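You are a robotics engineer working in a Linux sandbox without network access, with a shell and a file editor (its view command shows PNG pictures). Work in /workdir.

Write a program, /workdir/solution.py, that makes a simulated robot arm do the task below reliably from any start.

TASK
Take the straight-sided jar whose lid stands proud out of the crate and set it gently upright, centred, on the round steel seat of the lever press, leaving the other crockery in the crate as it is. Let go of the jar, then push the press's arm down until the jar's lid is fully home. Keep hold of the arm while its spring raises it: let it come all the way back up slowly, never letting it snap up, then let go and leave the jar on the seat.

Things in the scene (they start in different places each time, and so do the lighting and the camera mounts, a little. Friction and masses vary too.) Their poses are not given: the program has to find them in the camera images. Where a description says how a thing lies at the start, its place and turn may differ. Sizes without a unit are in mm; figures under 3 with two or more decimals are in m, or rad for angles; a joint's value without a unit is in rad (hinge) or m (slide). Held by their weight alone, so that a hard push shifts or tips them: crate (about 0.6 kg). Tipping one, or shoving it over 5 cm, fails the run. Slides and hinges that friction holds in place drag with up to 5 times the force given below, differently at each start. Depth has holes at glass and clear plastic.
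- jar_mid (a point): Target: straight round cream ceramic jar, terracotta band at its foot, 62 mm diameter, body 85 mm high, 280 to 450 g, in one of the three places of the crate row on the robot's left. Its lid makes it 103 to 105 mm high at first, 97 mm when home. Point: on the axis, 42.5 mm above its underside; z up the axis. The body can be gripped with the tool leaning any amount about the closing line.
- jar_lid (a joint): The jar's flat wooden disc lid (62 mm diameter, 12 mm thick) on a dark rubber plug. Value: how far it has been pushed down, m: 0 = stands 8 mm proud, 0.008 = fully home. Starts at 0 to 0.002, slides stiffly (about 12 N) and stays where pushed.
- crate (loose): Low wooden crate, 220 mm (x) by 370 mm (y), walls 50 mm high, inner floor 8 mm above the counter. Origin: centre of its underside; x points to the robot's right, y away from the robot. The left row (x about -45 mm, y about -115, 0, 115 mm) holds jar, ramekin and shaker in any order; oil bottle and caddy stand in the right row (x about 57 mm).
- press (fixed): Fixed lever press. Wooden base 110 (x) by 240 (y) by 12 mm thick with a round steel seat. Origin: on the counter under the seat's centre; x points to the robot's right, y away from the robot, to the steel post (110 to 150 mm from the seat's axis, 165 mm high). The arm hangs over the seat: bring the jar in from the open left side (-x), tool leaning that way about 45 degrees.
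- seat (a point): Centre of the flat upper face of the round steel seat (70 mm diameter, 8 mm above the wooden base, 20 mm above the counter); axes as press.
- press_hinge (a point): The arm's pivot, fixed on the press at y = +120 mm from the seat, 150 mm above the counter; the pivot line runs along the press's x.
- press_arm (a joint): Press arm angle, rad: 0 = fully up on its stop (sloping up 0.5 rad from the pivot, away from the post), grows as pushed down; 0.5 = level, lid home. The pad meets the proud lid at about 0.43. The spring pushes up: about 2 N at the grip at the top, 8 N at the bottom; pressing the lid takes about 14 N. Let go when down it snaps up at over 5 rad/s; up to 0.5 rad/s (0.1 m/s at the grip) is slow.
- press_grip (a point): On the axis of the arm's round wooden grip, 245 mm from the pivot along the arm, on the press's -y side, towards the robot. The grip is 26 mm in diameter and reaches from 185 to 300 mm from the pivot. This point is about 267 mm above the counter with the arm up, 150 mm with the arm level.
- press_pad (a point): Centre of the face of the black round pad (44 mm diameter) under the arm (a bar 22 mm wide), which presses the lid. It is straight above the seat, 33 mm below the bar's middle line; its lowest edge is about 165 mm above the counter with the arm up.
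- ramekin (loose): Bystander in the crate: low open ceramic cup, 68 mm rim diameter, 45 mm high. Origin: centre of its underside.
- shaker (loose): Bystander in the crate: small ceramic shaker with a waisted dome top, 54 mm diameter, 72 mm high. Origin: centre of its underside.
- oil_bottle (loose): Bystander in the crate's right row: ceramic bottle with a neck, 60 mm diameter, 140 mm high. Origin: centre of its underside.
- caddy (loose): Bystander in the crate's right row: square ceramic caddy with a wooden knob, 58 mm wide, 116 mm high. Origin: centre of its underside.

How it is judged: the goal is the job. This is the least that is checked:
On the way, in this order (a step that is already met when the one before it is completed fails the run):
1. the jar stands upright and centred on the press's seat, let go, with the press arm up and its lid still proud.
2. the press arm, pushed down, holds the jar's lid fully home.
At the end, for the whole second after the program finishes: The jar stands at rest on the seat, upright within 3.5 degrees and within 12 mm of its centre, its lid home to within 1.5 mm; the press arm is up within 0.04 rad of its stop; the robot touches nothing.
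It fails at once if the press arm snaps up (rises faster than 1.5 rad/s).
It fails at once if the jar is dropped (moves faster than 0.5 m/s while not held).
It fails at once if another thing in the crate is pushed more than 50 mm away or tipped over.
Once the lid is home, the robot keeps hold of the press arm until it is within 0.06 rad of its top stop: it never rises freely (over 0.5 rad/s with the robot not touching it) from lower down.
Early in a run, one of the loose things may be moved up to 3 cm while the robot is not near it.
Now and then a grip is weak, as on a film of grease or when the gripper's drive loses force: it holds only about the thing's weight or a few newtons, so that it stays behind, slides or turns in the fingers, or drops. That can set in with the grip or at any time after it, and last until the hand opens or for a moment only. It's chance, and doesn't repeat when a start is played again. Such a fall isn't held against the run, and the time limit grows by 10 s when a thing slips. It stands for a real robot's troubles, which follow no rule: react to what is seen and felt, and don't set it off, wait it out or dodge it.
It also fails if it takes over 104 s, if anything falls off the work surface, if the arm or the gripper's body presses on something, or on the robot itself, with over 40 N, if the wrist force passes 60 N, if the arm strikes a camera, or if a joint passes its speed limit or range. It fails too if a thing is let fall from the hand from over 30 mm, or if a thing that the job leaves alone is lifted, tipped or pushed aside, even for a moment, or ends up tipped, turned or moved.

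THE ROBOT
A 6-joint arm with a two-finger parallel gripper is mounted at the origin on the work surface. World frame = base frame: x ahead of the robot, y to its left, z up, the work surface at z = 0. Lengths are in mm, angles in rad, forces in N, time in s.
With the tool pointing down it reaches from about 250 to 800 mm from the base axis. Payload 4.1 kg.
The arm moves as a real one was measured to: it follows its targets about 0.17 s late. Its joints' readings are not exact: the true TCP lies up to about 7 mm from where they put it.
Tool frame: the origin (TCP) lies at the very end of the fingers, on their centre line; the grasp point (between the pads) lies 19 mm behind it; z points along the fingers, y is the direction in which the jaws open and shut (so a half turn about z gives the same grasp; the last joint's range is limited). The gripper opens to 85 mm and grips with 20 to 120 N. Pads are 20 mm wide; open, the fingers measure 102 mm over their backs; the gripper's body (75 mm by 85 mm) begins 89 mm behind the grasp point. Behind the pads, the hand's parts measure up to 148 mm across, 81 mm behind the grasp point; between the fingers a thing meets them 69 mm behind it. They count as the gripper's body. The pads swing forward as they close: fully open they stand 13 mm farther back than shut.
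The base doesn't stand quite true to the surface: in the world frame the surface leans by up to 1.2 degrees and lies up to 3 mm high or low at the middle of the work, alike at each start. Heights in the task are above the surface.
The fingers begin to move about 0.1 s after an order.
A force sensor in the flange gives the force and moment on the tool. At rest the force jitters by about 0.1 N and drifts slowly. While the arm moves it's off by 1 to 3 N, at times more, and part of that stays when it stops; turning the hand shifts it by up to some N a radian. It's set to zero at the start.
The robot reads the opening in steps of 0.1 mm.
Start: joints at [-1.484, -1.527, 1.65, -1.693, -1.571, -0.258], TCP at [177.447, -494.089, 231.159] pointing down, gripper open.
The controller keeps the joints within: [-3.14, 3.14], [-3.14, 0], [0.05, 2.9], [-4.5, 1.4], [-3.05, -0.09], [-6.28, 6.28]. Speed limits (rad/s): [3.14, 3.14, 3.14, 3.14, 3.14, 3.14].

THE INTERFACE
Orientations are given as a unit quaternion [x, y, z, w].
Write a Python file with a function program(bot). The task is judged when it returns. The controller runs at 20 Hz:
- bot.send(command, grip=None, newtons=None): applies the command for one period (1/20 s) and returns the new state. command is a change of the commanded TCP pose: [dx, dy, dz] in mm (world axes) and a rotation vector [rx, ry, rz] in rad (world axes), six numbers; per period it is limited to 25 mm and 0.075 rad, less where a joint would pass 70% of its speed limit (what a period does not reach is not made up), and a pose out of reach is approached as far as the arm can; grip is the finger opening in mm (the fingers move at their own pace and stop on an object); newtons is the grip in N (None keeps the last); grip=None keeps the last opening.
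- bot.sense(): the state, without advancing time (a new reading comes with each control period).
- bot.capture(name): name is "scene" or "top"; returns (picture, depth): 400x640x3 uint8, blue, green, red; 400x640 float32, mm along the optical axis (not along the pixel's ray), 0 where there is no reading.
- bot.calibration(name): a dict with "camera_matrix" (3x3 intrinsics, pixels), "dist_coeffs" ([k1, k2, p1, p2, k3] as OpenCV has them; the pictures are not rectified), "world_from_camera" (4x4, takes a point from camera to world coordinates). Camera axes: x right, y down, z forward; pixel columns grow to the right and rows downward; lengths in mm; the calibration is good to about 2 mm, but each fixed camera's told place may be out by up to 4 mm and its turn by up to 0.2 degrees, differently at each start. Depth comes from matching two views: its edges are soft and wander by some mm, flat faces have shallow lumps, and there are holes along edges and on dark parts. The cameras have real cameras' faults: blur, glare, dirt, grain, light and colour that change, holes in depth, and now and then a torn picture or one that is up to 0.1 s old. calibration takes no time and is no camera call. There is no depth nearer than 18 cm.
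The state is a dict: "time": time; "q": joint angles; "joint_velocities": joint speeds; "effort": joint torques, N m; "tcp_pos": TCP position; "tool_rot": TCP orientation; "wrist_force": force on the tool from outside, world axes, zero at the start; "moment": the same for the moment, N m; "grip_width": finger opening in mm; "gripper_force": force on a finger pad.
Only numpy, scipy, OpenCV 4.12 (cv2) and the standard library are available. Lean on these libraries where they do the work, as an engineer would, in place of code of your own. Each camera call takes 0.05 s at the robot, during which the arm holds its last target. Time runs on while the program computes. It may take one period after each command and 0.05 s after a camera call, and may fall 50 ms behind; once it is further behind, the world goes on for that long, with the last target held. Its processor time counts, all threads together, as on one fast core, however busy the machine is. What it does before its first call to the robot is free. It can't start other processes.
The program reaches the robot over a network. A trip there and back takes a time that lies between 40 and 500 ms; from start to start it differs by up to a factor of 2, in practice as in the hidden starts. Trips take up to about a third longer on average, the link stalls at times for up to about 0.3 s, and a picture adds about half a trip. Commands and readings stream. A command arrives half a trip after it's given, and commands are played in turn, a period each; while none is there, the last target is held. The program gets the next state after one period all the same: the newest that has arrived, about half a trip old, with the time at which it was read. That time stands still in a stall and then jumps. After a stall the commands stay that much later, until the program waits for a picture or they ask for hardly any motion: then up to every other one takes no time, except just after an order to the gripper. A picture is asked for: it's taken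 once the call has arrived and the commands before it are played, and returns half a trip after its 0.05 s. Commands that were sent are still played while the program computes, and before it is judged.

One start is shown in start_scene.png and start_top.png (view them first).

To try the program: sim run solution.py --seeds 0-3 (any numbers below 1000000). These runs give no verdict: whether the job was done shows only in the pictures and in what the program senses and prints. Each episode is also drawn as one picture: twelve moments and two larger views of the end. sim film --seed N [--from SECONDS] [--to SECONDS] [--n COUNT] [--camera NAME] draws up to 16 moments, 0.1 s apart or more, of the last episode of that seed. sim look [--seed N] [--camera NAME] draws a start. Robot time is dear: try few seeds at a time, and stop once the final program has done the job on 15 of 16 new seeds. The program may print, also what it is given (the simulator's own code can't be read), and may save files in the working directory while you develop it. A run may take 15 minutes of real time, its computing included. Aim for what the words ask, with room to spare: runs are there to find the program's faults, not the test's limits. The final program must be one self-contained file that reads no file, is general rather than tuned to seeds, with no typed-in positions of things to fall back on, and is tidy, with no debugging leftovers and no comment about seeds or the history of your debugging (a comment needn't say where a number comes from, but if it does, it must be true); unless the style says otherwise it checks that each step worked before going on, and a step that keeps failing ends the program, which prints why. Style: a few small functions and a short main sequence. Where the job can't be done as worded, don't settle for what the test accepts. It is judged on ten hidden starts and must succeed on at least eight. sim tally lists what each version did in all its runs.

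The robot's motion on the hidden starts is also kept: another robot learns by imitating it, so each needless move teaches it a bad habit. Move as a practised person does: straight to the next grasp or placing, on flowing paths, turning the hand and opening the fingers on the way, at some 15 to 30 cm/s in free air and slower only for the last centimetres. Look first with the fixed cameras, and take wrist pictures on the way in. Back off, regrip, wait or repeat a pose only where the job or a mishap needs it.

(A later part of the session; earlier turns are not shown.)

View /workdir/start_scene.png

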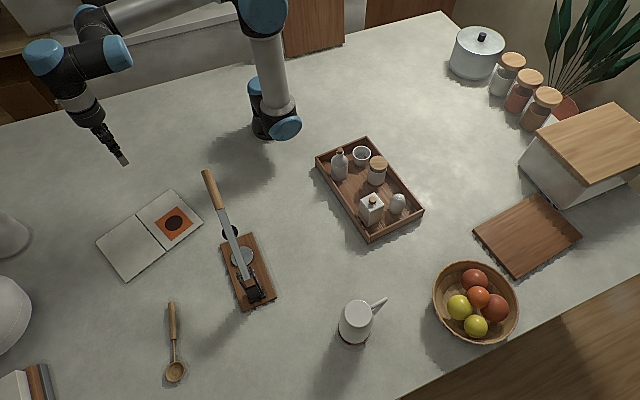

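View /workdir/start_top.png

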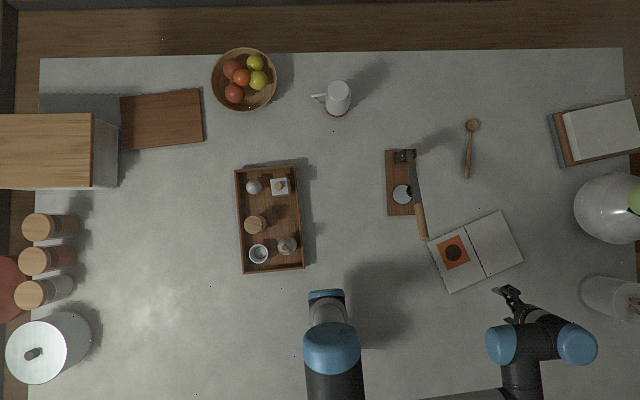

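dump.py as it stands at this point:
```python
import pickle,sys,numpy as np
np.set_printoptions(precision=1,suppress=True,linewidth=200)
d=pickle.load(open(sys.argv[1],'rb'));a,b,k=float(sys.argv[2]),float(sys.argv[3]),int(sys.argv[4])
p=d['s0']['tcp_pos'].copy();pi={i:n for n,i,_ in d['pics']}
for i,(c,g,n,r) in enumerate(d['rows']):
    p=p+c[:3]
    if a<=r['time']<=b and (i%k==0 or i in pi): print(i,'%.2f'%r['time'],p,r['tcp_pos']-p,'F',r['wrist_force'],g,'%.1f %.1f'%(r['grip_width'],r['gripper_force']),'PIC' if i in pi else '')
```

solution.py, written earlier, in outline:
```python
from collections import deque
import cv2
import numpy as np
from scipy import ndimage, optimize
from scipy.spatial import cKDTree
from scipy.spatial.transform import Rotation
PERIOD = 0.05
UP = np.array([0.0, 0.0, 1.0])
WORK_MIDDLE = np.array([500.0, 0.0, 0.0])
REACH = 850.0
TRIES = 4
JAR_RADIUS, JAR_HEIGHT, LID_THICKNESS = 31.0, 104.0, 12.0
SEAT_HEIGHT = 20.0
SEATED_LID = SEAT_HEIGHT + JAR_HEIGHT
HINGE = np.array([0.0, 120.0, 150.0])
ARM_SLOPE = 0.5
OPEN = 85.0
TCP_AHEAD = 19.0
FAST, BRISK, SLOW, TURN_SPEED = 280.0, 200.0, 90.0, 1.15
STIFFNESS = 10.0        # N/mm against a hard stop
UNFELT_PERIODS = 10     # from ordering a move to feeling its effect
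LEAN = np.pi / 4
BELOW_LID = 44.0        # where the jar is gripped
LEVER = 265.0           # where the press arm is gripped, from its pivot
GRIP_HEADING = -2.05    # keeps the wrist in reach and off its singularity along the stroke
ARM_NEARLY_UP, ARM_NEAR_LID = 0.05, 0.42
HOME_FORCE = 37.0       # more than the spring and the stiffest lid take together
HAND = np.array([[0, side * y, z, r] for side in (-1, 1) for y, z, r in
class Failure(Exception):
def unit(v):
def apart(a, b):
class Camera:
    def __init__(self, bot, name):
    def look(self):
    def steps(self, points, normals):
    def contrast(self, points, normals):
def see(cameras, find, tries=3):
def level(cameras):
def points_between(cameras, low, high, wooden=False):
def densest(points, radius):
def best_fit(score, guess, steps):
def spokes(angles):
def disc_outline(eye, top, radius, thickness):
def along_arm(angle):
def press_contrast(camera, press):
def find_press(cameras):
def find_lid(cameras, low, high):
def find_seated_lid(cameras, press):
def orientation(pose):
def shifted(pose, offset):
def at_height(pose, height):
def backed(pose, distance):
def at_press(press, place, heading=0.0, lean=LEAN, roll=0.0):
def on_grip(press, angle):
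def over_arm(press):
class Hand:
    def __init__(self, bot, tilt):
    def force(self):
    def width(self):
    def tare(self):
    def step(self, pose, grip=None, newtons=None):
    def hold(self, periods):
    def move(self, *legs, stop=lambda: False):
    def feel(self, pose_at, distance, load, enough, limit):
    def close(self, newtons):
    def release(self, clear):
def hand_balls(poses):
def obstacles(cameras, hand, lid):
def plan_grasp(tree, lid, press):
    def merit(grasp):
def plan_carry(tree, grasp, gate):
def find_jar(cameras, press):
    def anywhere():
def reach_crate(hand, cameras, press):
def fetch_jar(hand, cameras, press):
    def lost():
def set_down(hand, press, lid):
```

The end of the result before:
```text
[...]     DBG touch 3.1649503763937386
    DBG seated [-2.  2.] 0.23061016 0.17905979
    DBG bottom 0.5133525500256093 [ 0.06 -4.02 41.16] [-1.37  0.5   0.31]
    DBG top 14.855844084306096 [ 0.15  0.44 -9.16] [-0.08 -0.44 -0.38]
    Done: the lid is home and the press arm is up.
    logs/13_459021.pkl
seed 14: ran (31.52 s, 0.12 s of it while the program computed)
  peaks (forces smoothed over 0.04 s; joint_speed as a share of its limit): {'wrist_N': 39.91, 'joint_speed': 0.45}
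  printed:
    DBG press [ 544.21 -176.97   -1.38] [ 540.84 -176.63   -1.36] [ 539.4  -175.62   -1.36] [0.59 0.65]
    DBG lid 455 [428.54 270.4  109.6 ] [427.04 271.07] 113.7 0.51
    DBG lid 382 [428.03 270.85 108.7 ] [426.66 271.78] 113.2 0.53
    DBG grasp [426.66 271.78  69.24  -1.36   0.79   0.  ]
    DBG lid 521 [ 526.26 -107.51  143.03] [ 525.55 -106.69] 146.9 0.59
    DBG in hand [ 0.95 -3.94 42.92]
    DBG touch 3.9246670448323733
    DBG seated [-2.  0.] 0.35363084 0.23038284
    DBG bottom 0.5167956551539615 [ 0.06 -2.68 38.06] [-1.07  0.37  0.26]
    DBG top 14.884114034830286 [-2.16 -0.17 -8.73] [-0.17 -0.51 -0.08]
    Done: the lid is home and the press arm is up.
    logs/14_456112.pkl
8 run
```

```bash
cd /workdir; cat > slips.py <<'E'
import pickle,glob,sys,numpy as np,itertools
for f in sorted(glob.glob('logs/*'),key=lambda f:int(f[5:].split('_')[0]))[int(sys.argv[1]):]:
    d=pickle.load(open(f,'rb'));g=85;rows=[]
    for c,gr,n,r in d['rows']:
        if gr is not None:g=gr
        rows.append((g,r['time'],r['grip_width'],r['gripper_force']))
    o=''
    for k,grp in itertools.groupby(rows,lambda r:r[0]):
        a=np.array(list(grp))[18:]
        if k==0 and len(a):o+=' | t%.1f w %.1f-%.1f f %.0f-%.0f'%(a[0,1],a[:,2].min(),a[:,2].max(),a[:,3].min(),a[:,3].max())
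    print(f,o)
E
python3 slips.py 0; ls pics | tail -20; sim film --seed 13 --from 4 --to 19 --n 16
```

```text
logs/0_440645.pkl  | t7.5 w 58.7-58.7 f 56-56 | t21.3 w 23.7-23.8 f 41-44
logs/1_435411.pkl  | t7.4 w 58.7-58.7 f 54-54 | t18.9 w 23.5-23.5 f 42-44
logs/2_425720.pkl  | t7.6 w 58.4-58.4 f 54-55 | t19.7 w 23.7-23.7 f 41-44
logs/3_448679.pkl  | t8.0 w 58.9-58.9 f 55-56 | t20.8 w 23.4-23.4 f 41-44
logs/4_426385.pkl  | t7.8 w 58.7-61.2 f 15-55 | t19.9 w 23.5-23.5 f 40-43
logs/5_434594.pkl  | t7.3 w 58.8-58.8 f 54-55 | t19.1 w 23.4-23.4 f 41-44
logs/6_462649.pkl  | t7.1 w 58.7-58.7 f 54-55 | t19.0 w 23.4-23.5 f 41-45
logs/7_433798.pkl  | t7.7 w 58.5-58.5 f 55-55 | t19.7 w 23.8-23.8 f 41-46
logs/8_422941.pkl  | t8.2 w 58.8-58.8 f 55-56 | t20.3 w 23.5-23.7 f 40-44
logs/9_456651.pkl  | t7.8 w 59.1-59.1 f 56-56 | t19.7 w 23.4-23.4 f 40-44
logs/10_461382.pkl  | t7.6 w 58.3-58.3 f 53-54 | t19.1 w 23.7-23.7 f 41-46
logs/11_432779.pkl  | t7.5 w 58.8-58.8 f 55-56 | t19.2 w 23.4-23.4 f 40-44
logs/12_445290.pkl  | t7.6 w 58.7-58.7 f 54-54 | t20.0 w 23.5-23.5 f 40-44
logs/13_459021.pkl  | t7.8 w 58.8-58.8 f 53-54 | t19.2 w 23.5-23.5 f 40-43
logs/14_456112.pkl  | t7.3 w 58.4-58.4 f 54-54 | t18.6 w 23.8-23.8 f 41-45
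film_13_1.png
film_13_2.png
film_13_3.png
film_13_4.png
film_13_5.png
film_13_6.png
film_21_10.png
film_21_11.png
film_21_12.png
film_21_13.png
film_21_14.png
film_21_7.png
film_21_8.png
film_21_9.png
film_7_0.png
picture: /workdir/pics/part_0_13.png
```

View /workdir/pics/part_0_13.png

```bash
cd /workdir; python3 dump.py logs/4_* 6.5 14.5 1 | awk 'NR<400' | cut -c1-120 | awk '{print}' | grep -n "" | awk 'NR%2==0'
```

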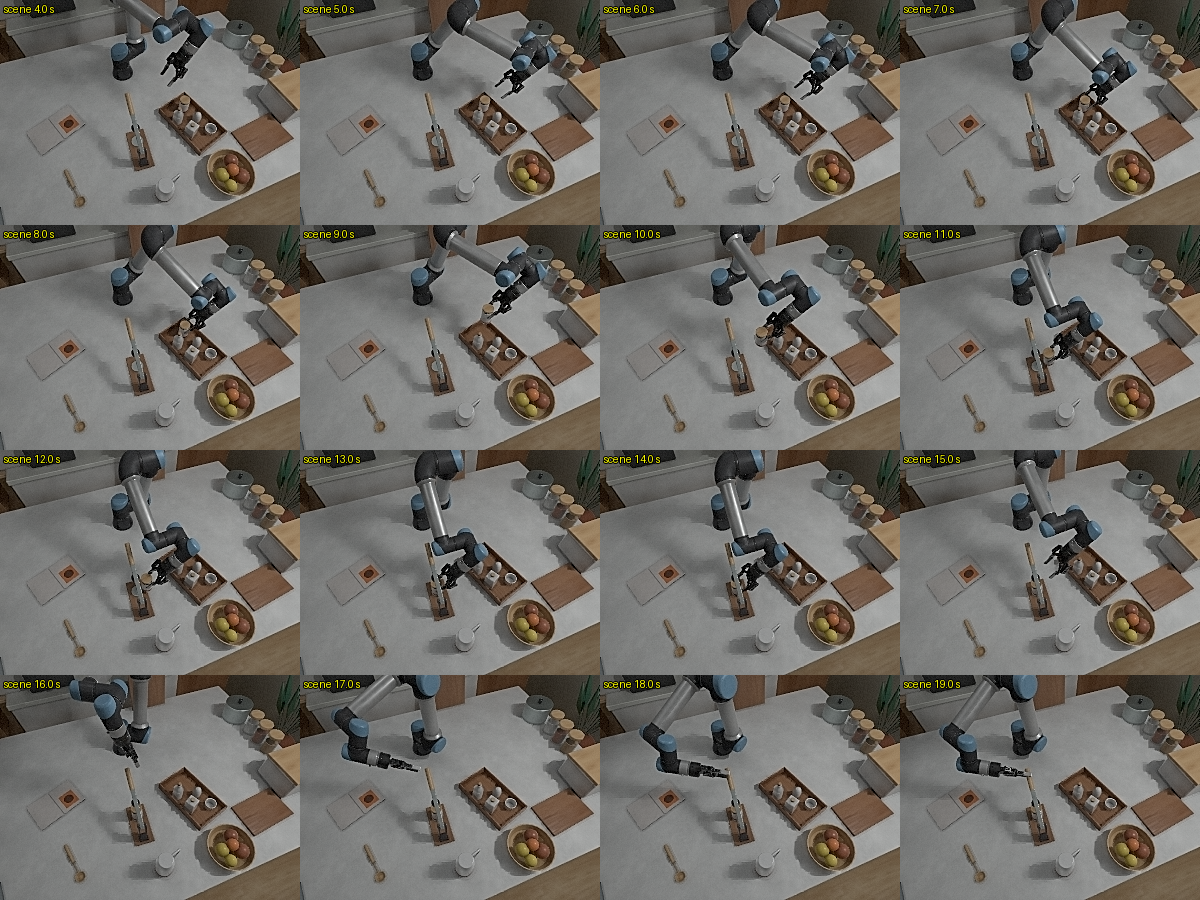

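```text
2:100 6.59 [446.3 225.1  60.1] [ 0.5 19.9 20.3] F [-1.   3.6  0. ] None 85.4 0.0 
4:102 6.69 [446.2 223.2  58.1] [ 0.4 15.5 15.8] F [-0.1  3.1 -0. ] None 85.4 0.0 
6:104 6.78 [446.2 222.7  57.7] [ 0.3 10.5 10.7] F [-0.6  3.4 -0.7] None 85.4 0.0 
8:106 6.89 [446.2 222.7  57.7] [0.1 5.2 5.3] F [-0.   3.6  0.4] 0 85.4 0.0 
10:108 6.99 [446.2 222.7  57.7] [0.  2.1 2.2] F [0.5 3.1 0.2] 0 85.4 0.0 
12:110 7.09 [446.2 222.7  57.7] [0.  0.7 0.8] F [-0.4  3.1  0.1] 0 85.4 0.0 
14:112 7.19 [446.2 222.7  57.7] [-0.   0.2  0.2] F [-0.2  3.1  0.3] 0 79.4 0.0 
16:114 7.29 [446.2 222.7  57.7] [-0.   0.1  0.1] F [-0.   3.1  0.3] 0 64.5 0.0 
18:116 7.38 [446.2 222.7  57.7] [0.4 0.1 0.7] F [-0.9  5.   9.8] 0 59.1 54.0 
20:118 7.48 [446.2 222.7  57.9] [0.4 0.1 0.5] F [-1.   4.8  9.9] None 59.1 54.0 
22:120 7.59 [446.2 222.7  59.4] [ 0.2  0.1 -1.5] F [-0.9  3.6 -0.9] None 61.0 19.5 
24:122 7.69 [446.3 222.6  64.5] [ 0.   0.1 -6.7] F [0.  3.6 1. ] None 61.2 15.5 
26:124 7.79 [446.3 222.5  74.9] [ -0.1   0.2 -17.1] F [ 0.2  3.8 -0.2] None 61.2 14.8 
28:126 7.88 [446.4 222.4  90.6] [ -0.2   0.4 -31.8] F [ 0.6  3.3 -3.6] None 58.7 54.3 
30:128 7.99 [446.5 222.2 109.4] [ -0.5   0.5 -47.1] F [-0.4  4.2 -4.3] None 58.7 54.3 
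32:130 8.09 [446.6 221.9 129.4] [ -0.6   0.6 -59.2] F [-0.6  2.4 -5.1] None 58.7 54.3 
34:132 8.18 [446.7 221.7 149.4] [ -0.5   0.8 -67.8] F [-0.2  2.  -4.4] None 58.7 54.3 
36:134 8.29 [446.8 221.5 169.3] [ -0.4   0.9 -70. ] F [-0.1  3.6 -3.3] None 58.7 54.3 
38:136 8.39 [447.  221.2 189.3] [ -0.3   1.  -71.2] F [-1.7  4.  -4. ] None 58.7 54.3 
40:138 8.48 [447.7 218.6 207.5] [ -0.9   3.5 -71.4] F [-1.5  3.7 -2.9] None 58.7 54.3 
42:140 8.59 [450.3 209.  220.4] [ -3.4  12.9 -62.7] F [-1.   2.3 -4.4] None 58.7 54.3 
44:142 8.69 [455.5 189.9 226.1] [ -8.4  31.6 -48.6] F [ 0.4  3.6 -3.7] None 58.7 54.3 
46:144 8.79 [462.4 164.6 227. ] [-14.6  55.  -30.8] F [-0.3  4.5 -2.6] None 58.7 54.3 
48:146 8.89 [469.7 137.6 226.7] [-20.   75.2 -15.4] F [-0.4  5.5 -2.1] None 58.7 54.3 
50:148 8.98 [476.7 111.4 225.5] [-23.6  88.6  -5.5] F [ 0.3  5.2 -2.9] None 58.7 54.3 
52:150 9.09 [483.   88.1 221.3] [-23.5  89.2   3.4] F [-0.6  3.6 -1.1] None 58.7 54.4 
54:152 9.19 [488.   69.5 212.2] [-21.7  82.9  13.6] F [-1.6  4.  -2.5] None 58.7 54.3 
56:154 9.29 [492.1  54.4 199.6] [-18.7  72.2  25.7] F [ 0.8  3.4 -2.4] None 58.7 54.3 
58:156 9.39 [495.8  40.5 185.7] [-15.9  61.9  36.7] F [ 0.1  3.4 -2.1] None 58.7 54.3 
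60:158 9.49 [499.5  26.7 171.7] [-14.1  55.   44. ] F [ 0.1  3.3 -2.1] None 58.7 54.3 
62:160 9.59 [503.2  12.9 157.8] [-13.3  51.5  47.6] F [-1.   2.9 -1.4] None 58.7 54.3 
64:162 9.69 [506.9  -1.  143.8] [-13.   50.2  48.8] F [-0.2  2.7 -2. ] None 58.7 54.3 
66:164 9.79 [510.6 -14.8 129.8] [-12.9  49.8  49.2] F [-0.1  2.3 -2.2] None 58.7 54.3 
68:166 9.89 [514.3 -28.6 115.9] [-12.9  49.7  49.3] F [-1.8  2.3 -1.9] None 58.7 54.3 
70:168 9.99 [517.8 -41.7 102.7] [-12.7  48.9  48.5] F [-1.1  3.  -1.7] None 58.7 54.3 
72:170 10.09 [520.5 -51.7  92.6] [-11.7  45.1  44.7] F [-1.4  3.1 -3.5] None 58.7 54.3 
74:172 10.19 [521.9 -56.9  87.3] [-9.4 36.5 36. ] F [-0.6  4.3 -2.5] None 58.7 54.3 
76:174 10.29 [522.3 -58.3  85.9] [-6.3 24.6 24.1] F [-0.8  3.  -3.1] None 58.7 54.3 
78:176 10.39 [522.3 -58.4  85.8] [-3.5 13.5 12.9] F [-0.3  3.3 -4.3] None 58.7 54.3 
80:178 10.49 [522.3 -58.4  85.8] [-1.7  5.9  5.3] F [-0.8  2.3 -3.7] None 58.7 54.3 
82:180 11.27 [522.3 -58.6  85.8] [-0.2  0.3 -0.3] F [-0.4  3.6 -2.8] None 58.7 54.3 PIC
84:182 11.38 [522.3 -60.1  85.7] [-0.2  1.8 -0.3] F [-0.6  3.6 -2.8] None 58.7 54.3 
86:184 11.47 [522.4 -64.6  85.5] [-0.3  6.3 -0.1] F [-0.6  3.7 -2.8] None 58.7 54.3 
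88:186 11.57 [522.6 -72.1  85.2] [-0.4 13.5  0.3] F [-0.8  3.7 -3.2] None 58.7 54.3 
90:188 11.68 [522.7 -80.9  84.7] [-0.5 21.   0.7] F [-0.1  3.8 -3.1] None 58.7 54.3 
92:190 11.78 [522.9 -89.9  84.3] [-0.6 26.7  0.9] F [-0.1  4.1 -3.4] None 58.7 54.3 
94:192 11.88 [523.1 -98.9  83.9] [-0.7 29.7  1. ] F [-1.3  3.2 -2.4] None 58.7 54.3 
96:194 11.97 [ 523.2 -107.9   83.4] [-0.7 30.9  1.1] F [ 0.9  3.7 -2.9] None 58.7 54.3 
98:196 12.07 [ 523.4 -116.6   82.9] [-0.7 31.1  1.2] F [-0.3  3.6 -2.9] None 58.7 54.3 
100:198 12.18 [ 523.5 -123.8   81.5] [-0.6 29.4  2.2] F [-0.8  4.  -2.6] None 58.7 54.3 
102:200 12.28 [ 523.6 -127.9   78.8] [-0.5 24.6  4.4] F [ 0.1  4.1 -3. ] None 58.7 54.3 
104:202 12.38 [ 523.6 -129.3   75.5] [-0.4 17.3  7.2] F [ 0.   2.9 -2. ] None 58.7 54.3 
106:204 12.47 [ 523.6 -129.4   73.3] [-0.2  9.8  8.3] F [-0.4  2.9 -2.7] None 58.7 54.3 
108:206 12.57 [ 523.6 -129.4   72.5] [-0.1  4.4  7. ] F [-0.3  3.3 -2.8] None 58.7 54.3 
110:208 12.68 [ 523.6 -129.4   71.9] [-0.2  1.6  4.7] F [-0.   3.7 -2.7] None 58.7 54.3 
112:210 12.78 [ 523.6 -129.4   71. ] [-0.2  0.6  3.2] F [-0.3  3.2 -2.9] None 58.7 54.3 
114:212 12.88 [ 523.6 -129.4   70.1] [-0.2  0.2  2.7] F [-0.3  3.3 -2.7] None 58.7 54.3 
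116:214 12.97 [ 523.6 -129.3   69.2] [-0.2  0.2  2.9] F [-0.5  3.3 -2.3] None 58.7 54.3 
118:216 13.07 [ 523.6 -129.3   68.6] [-0.2  0.1  2.5] F [-0.3  3.4 -2.8] None 58.7 54.3 
120:218 13.18 [ 523.6 -129.3   67.7] [-0.2  0.1  2.5] F [-0.3  3.3 -3. ] None 58.7 54.3 
122:220 13.28 [ 523.6 -129.3   66.8] [-0.2  0.1  2.5] F [-0.4  3.6 -2.5] None 58.7 54.3 
124:222 13.37 [ 523.5 -129.3   65.9] [-0.2  0.1  2.7] F [-0.5  3.8 -2.4] None 58.7 54.3 
126:224 13.47 [ 523.5 -129.3   65. ] [-0.2  0.1  2.8] F [-0.2  3.5 -2.5] None 58.7 54.3 
128:226 13.57 [ 523.5 -129.3   64.4] [-0.2  0.1  2.6] F [-0.2  3.4 -2.8] None 58.7 54.3 
130:228 13.68 [ 523.5 -129.3   63.5] [-0.1 -0.   2.8] F [-1.8  4.6  3.6] None 58.7 54.7 
132:230 13.78 [ 523.5 -129.3   63.5] [ 0.2 -0.2  2.6] F [-3.   5.4 10.1] 85.0 58.7 55.1 
134:232 13.88 [ 523.5 -129.3   63.5] [ 0.4 -0.4  2.5] F [-3.8  6.2 16.4] 85.0 58.7 55.5 
136:234 13.97 [ 523.5 -129.3   63.5] [ 0.6 -0.6  2.4] F [-4.8  7.5 22.8] 85.0 58.7 55.9 
138:236 14.07 [ 523.5 -129.3   63.5] [ 0.1 -0.   0.4] F [0.  3.7 0.3] 85.0 72.1 0.0 
140:238 14.17 [ 523.5 -129.3   63.5] [ 0.  -0.   0.1] F [-0.1  3.2  0.7] 85.0 84.5 0.0 
142:240 14.28 [ 523.5 -129.3   63.5] [ 0. -0.  0.] F [-0.3  3.4  0.7] 85.0 85.0 0.0 
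144:242 14.38 [ 523.5 -129.1   63.6] [ 0.  -0.1 -0.1] F [-0.3  3.2  0.5] None 85.0 0.0 
146:244 14.47 [ 523.6 -127.7   65.1] [-0.  -1.6 -1.6] F [-0.3  3.1  0.7] None 85.0 0.0
```

```bash
cd /workdir; cat > clear.py <<'E'
import pickle,glob,sys,numpy as np,io,contextlib
from solution import *
np.set_printoptions(precision=1,suppress=True,linewidth=200)
class B:
    def __init__(s,d):s.d=d;s.i=0
    def calibration(s,n):return s.d['cal'][n]
    def capture(s,n):s.i+=1;return s.d['pics'][s.i-1][2]
    def sense(s):return s.d['s0']
for f in sorted(glob.glob('logs/*'),key=lambda f:int(f[5:].split('_')[0]))[int(sys.argv[1]):]:
    d=pickle.load(open(f,'rb'));b=B(d);C=[Camera(b,'top'),Camera(b,'scene')]
    with contextlib.redirect_stdout(io.StringIO()):
        tilt=see(C,lambda:level(C));h=Hand(b,tilt);p=find_press(C);l0=find_lid(C,92,130);t0=obstacles(C,h,l0);P0=np.vstack([c.points for c in C]);lid=see(C,lambda:find_lid(C,92,130))
    R=[r[3] for r in d['rows']];M=(tilt.inv()*Rotation.from_quat([r['tool_rot'] for r in R])).as_matrix()
    G=WORK_MIDDLE+tilt.inv().apply(np.array([r['tcp_pos'] for r in R])-WORK_MIDDLE)-19*M[:,:,2]
    pts=t0.data[(apart(t0.data,p)>60)&(apart(t0.data,lid)>45)];loc=Rotation.from_rotvec(-p[2]*UP).apply(pts-np.r_[p[:2],0]);pts=pts[abs(loc[:,0])>55];tree=cKDTree(pts)
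    balls=G[:,None]+np.einsum('pij,bj->pbi',M,HAND[:,:3]);c=(tree.query(balls)[0]-HAND[:,3]).min(1)
    W=np.array([r['grip_width'] for r in R]);held=np.flatnonzero((W>55)&(W<62)&(np.array([r['gripper_force'] for r in R])>30));a,e=held[0],held[-1]
    jar=[np.linalg.norm(np.maximum(np.c_[apart(pts,g)-31,g[2]-60-pts[:,2]],0),axis=1).min() for g in G[a+14:e]]
    arm=np.array([at_press(p,HINGE+l*along_arm(0))[:3] for l in range(0,301,5)]);ca=(cKDTree(arm).query(balls)[0]-HAND[:,3]-13).min(1)
    F=np.array([r['wrist_force'][2] for r in R])
    print(f,'moved %.0f'%apart(l0,lid),'hand: pick %.0f carry %.0f after %.0f | jar %.0f | arm pre %.0f place %.0f'%(c[:a+14].min(),c[a+14:e].min(),c[e:].min(),min(jar),ca[:a].min(),ca[a:e+40].min()),'setdown N %.0f'%(F[e-12:e+3].max()-F[e+10]),'T %.1f'%R[-1]['time'])
E
python3 clear.py 0
```

```text
logs/0_440645.pkl moved 0 hand: pick 25 carry 36 after 159 | jar 21 | arm pre 94 place 31 setdown N 7 T 29.5
logs/1_435411.pkl moved 0 hand: pick 21 carry 24 after 116 | jar 16 | arm pre 99 place 39 setdown N 13 T 28.3
logs/2_425720.pkl moved 0 hand: pick 30 carry 32 after 71 | jar 20 | arm pre 66 place 33 setdown N 20 T 29.2
logs/3_448679.pkl moved 1 hand: pick 27 carry 28 after 161 | jar 36 | arm pre 82 place 36 setdown N 18 T 29.7
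logs/4_426385.pkl moved 1 hand: pick 31 carry 37 after 70 | jar 20 | arm pre 72 place 35 setdown N 22 T 29.4
logs/5_434594.pkl moved 0 hand: pick 20 carry 24 after 144 | jar 29 | arm pre 100 place 35 setdown N 11 T 28.8
logs/6_462649.pkl moved 0 hand: pick 19 carry 30 after 126 | jar 21 | arm pre 87 place 37 setdown N 11 T 28.6
logs/7_433798.pkl moved 0 hand: pick 24 carry 45 after 220 | jar 18 | arm pre 88 place 38 setdown N 11 T 31.1
logs/8_422941.pkl moved 1 hand: pick 20 carry 27 after 136 | jar 25 | arm pre 108 place 38 setdown N 18 T 31.7
logs/9_456651.pkl moved 4 hand: pick 23 carry 32 after 165 | jar 16 | arm pre 167 place 36 setdown N 10 T 31.3
logs/10_461382.pkl moved 1 hand: pick 19 carry 23 after 91 | jar 28 | arm pre 111 place 43 setdown N 7 T 30.8
logs/11_432779.pkl moved 0 hand: pick 24 carry 45 after 202 | jar 24 | arm pre 83 place 38 setdown N 14 T 30.8
logs/12_445290.pkl moved 0 hand: pick 28 carry 45 after 276 | jar 30 | arm pre 118 place 37 setdown N 12 T 31.5
logs/13_459021.pkl moved 1 hand: pick 30 carry 34 after 95 | jar 30 | arm pre 82 place 41 setdown N 17 T 30.9
logs/14_456112.pkl moved 1 hand: pick 27 carry 36 after 146 | jar 36 | arm pre 113 place 39 setdown N 11 T 30.1
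```

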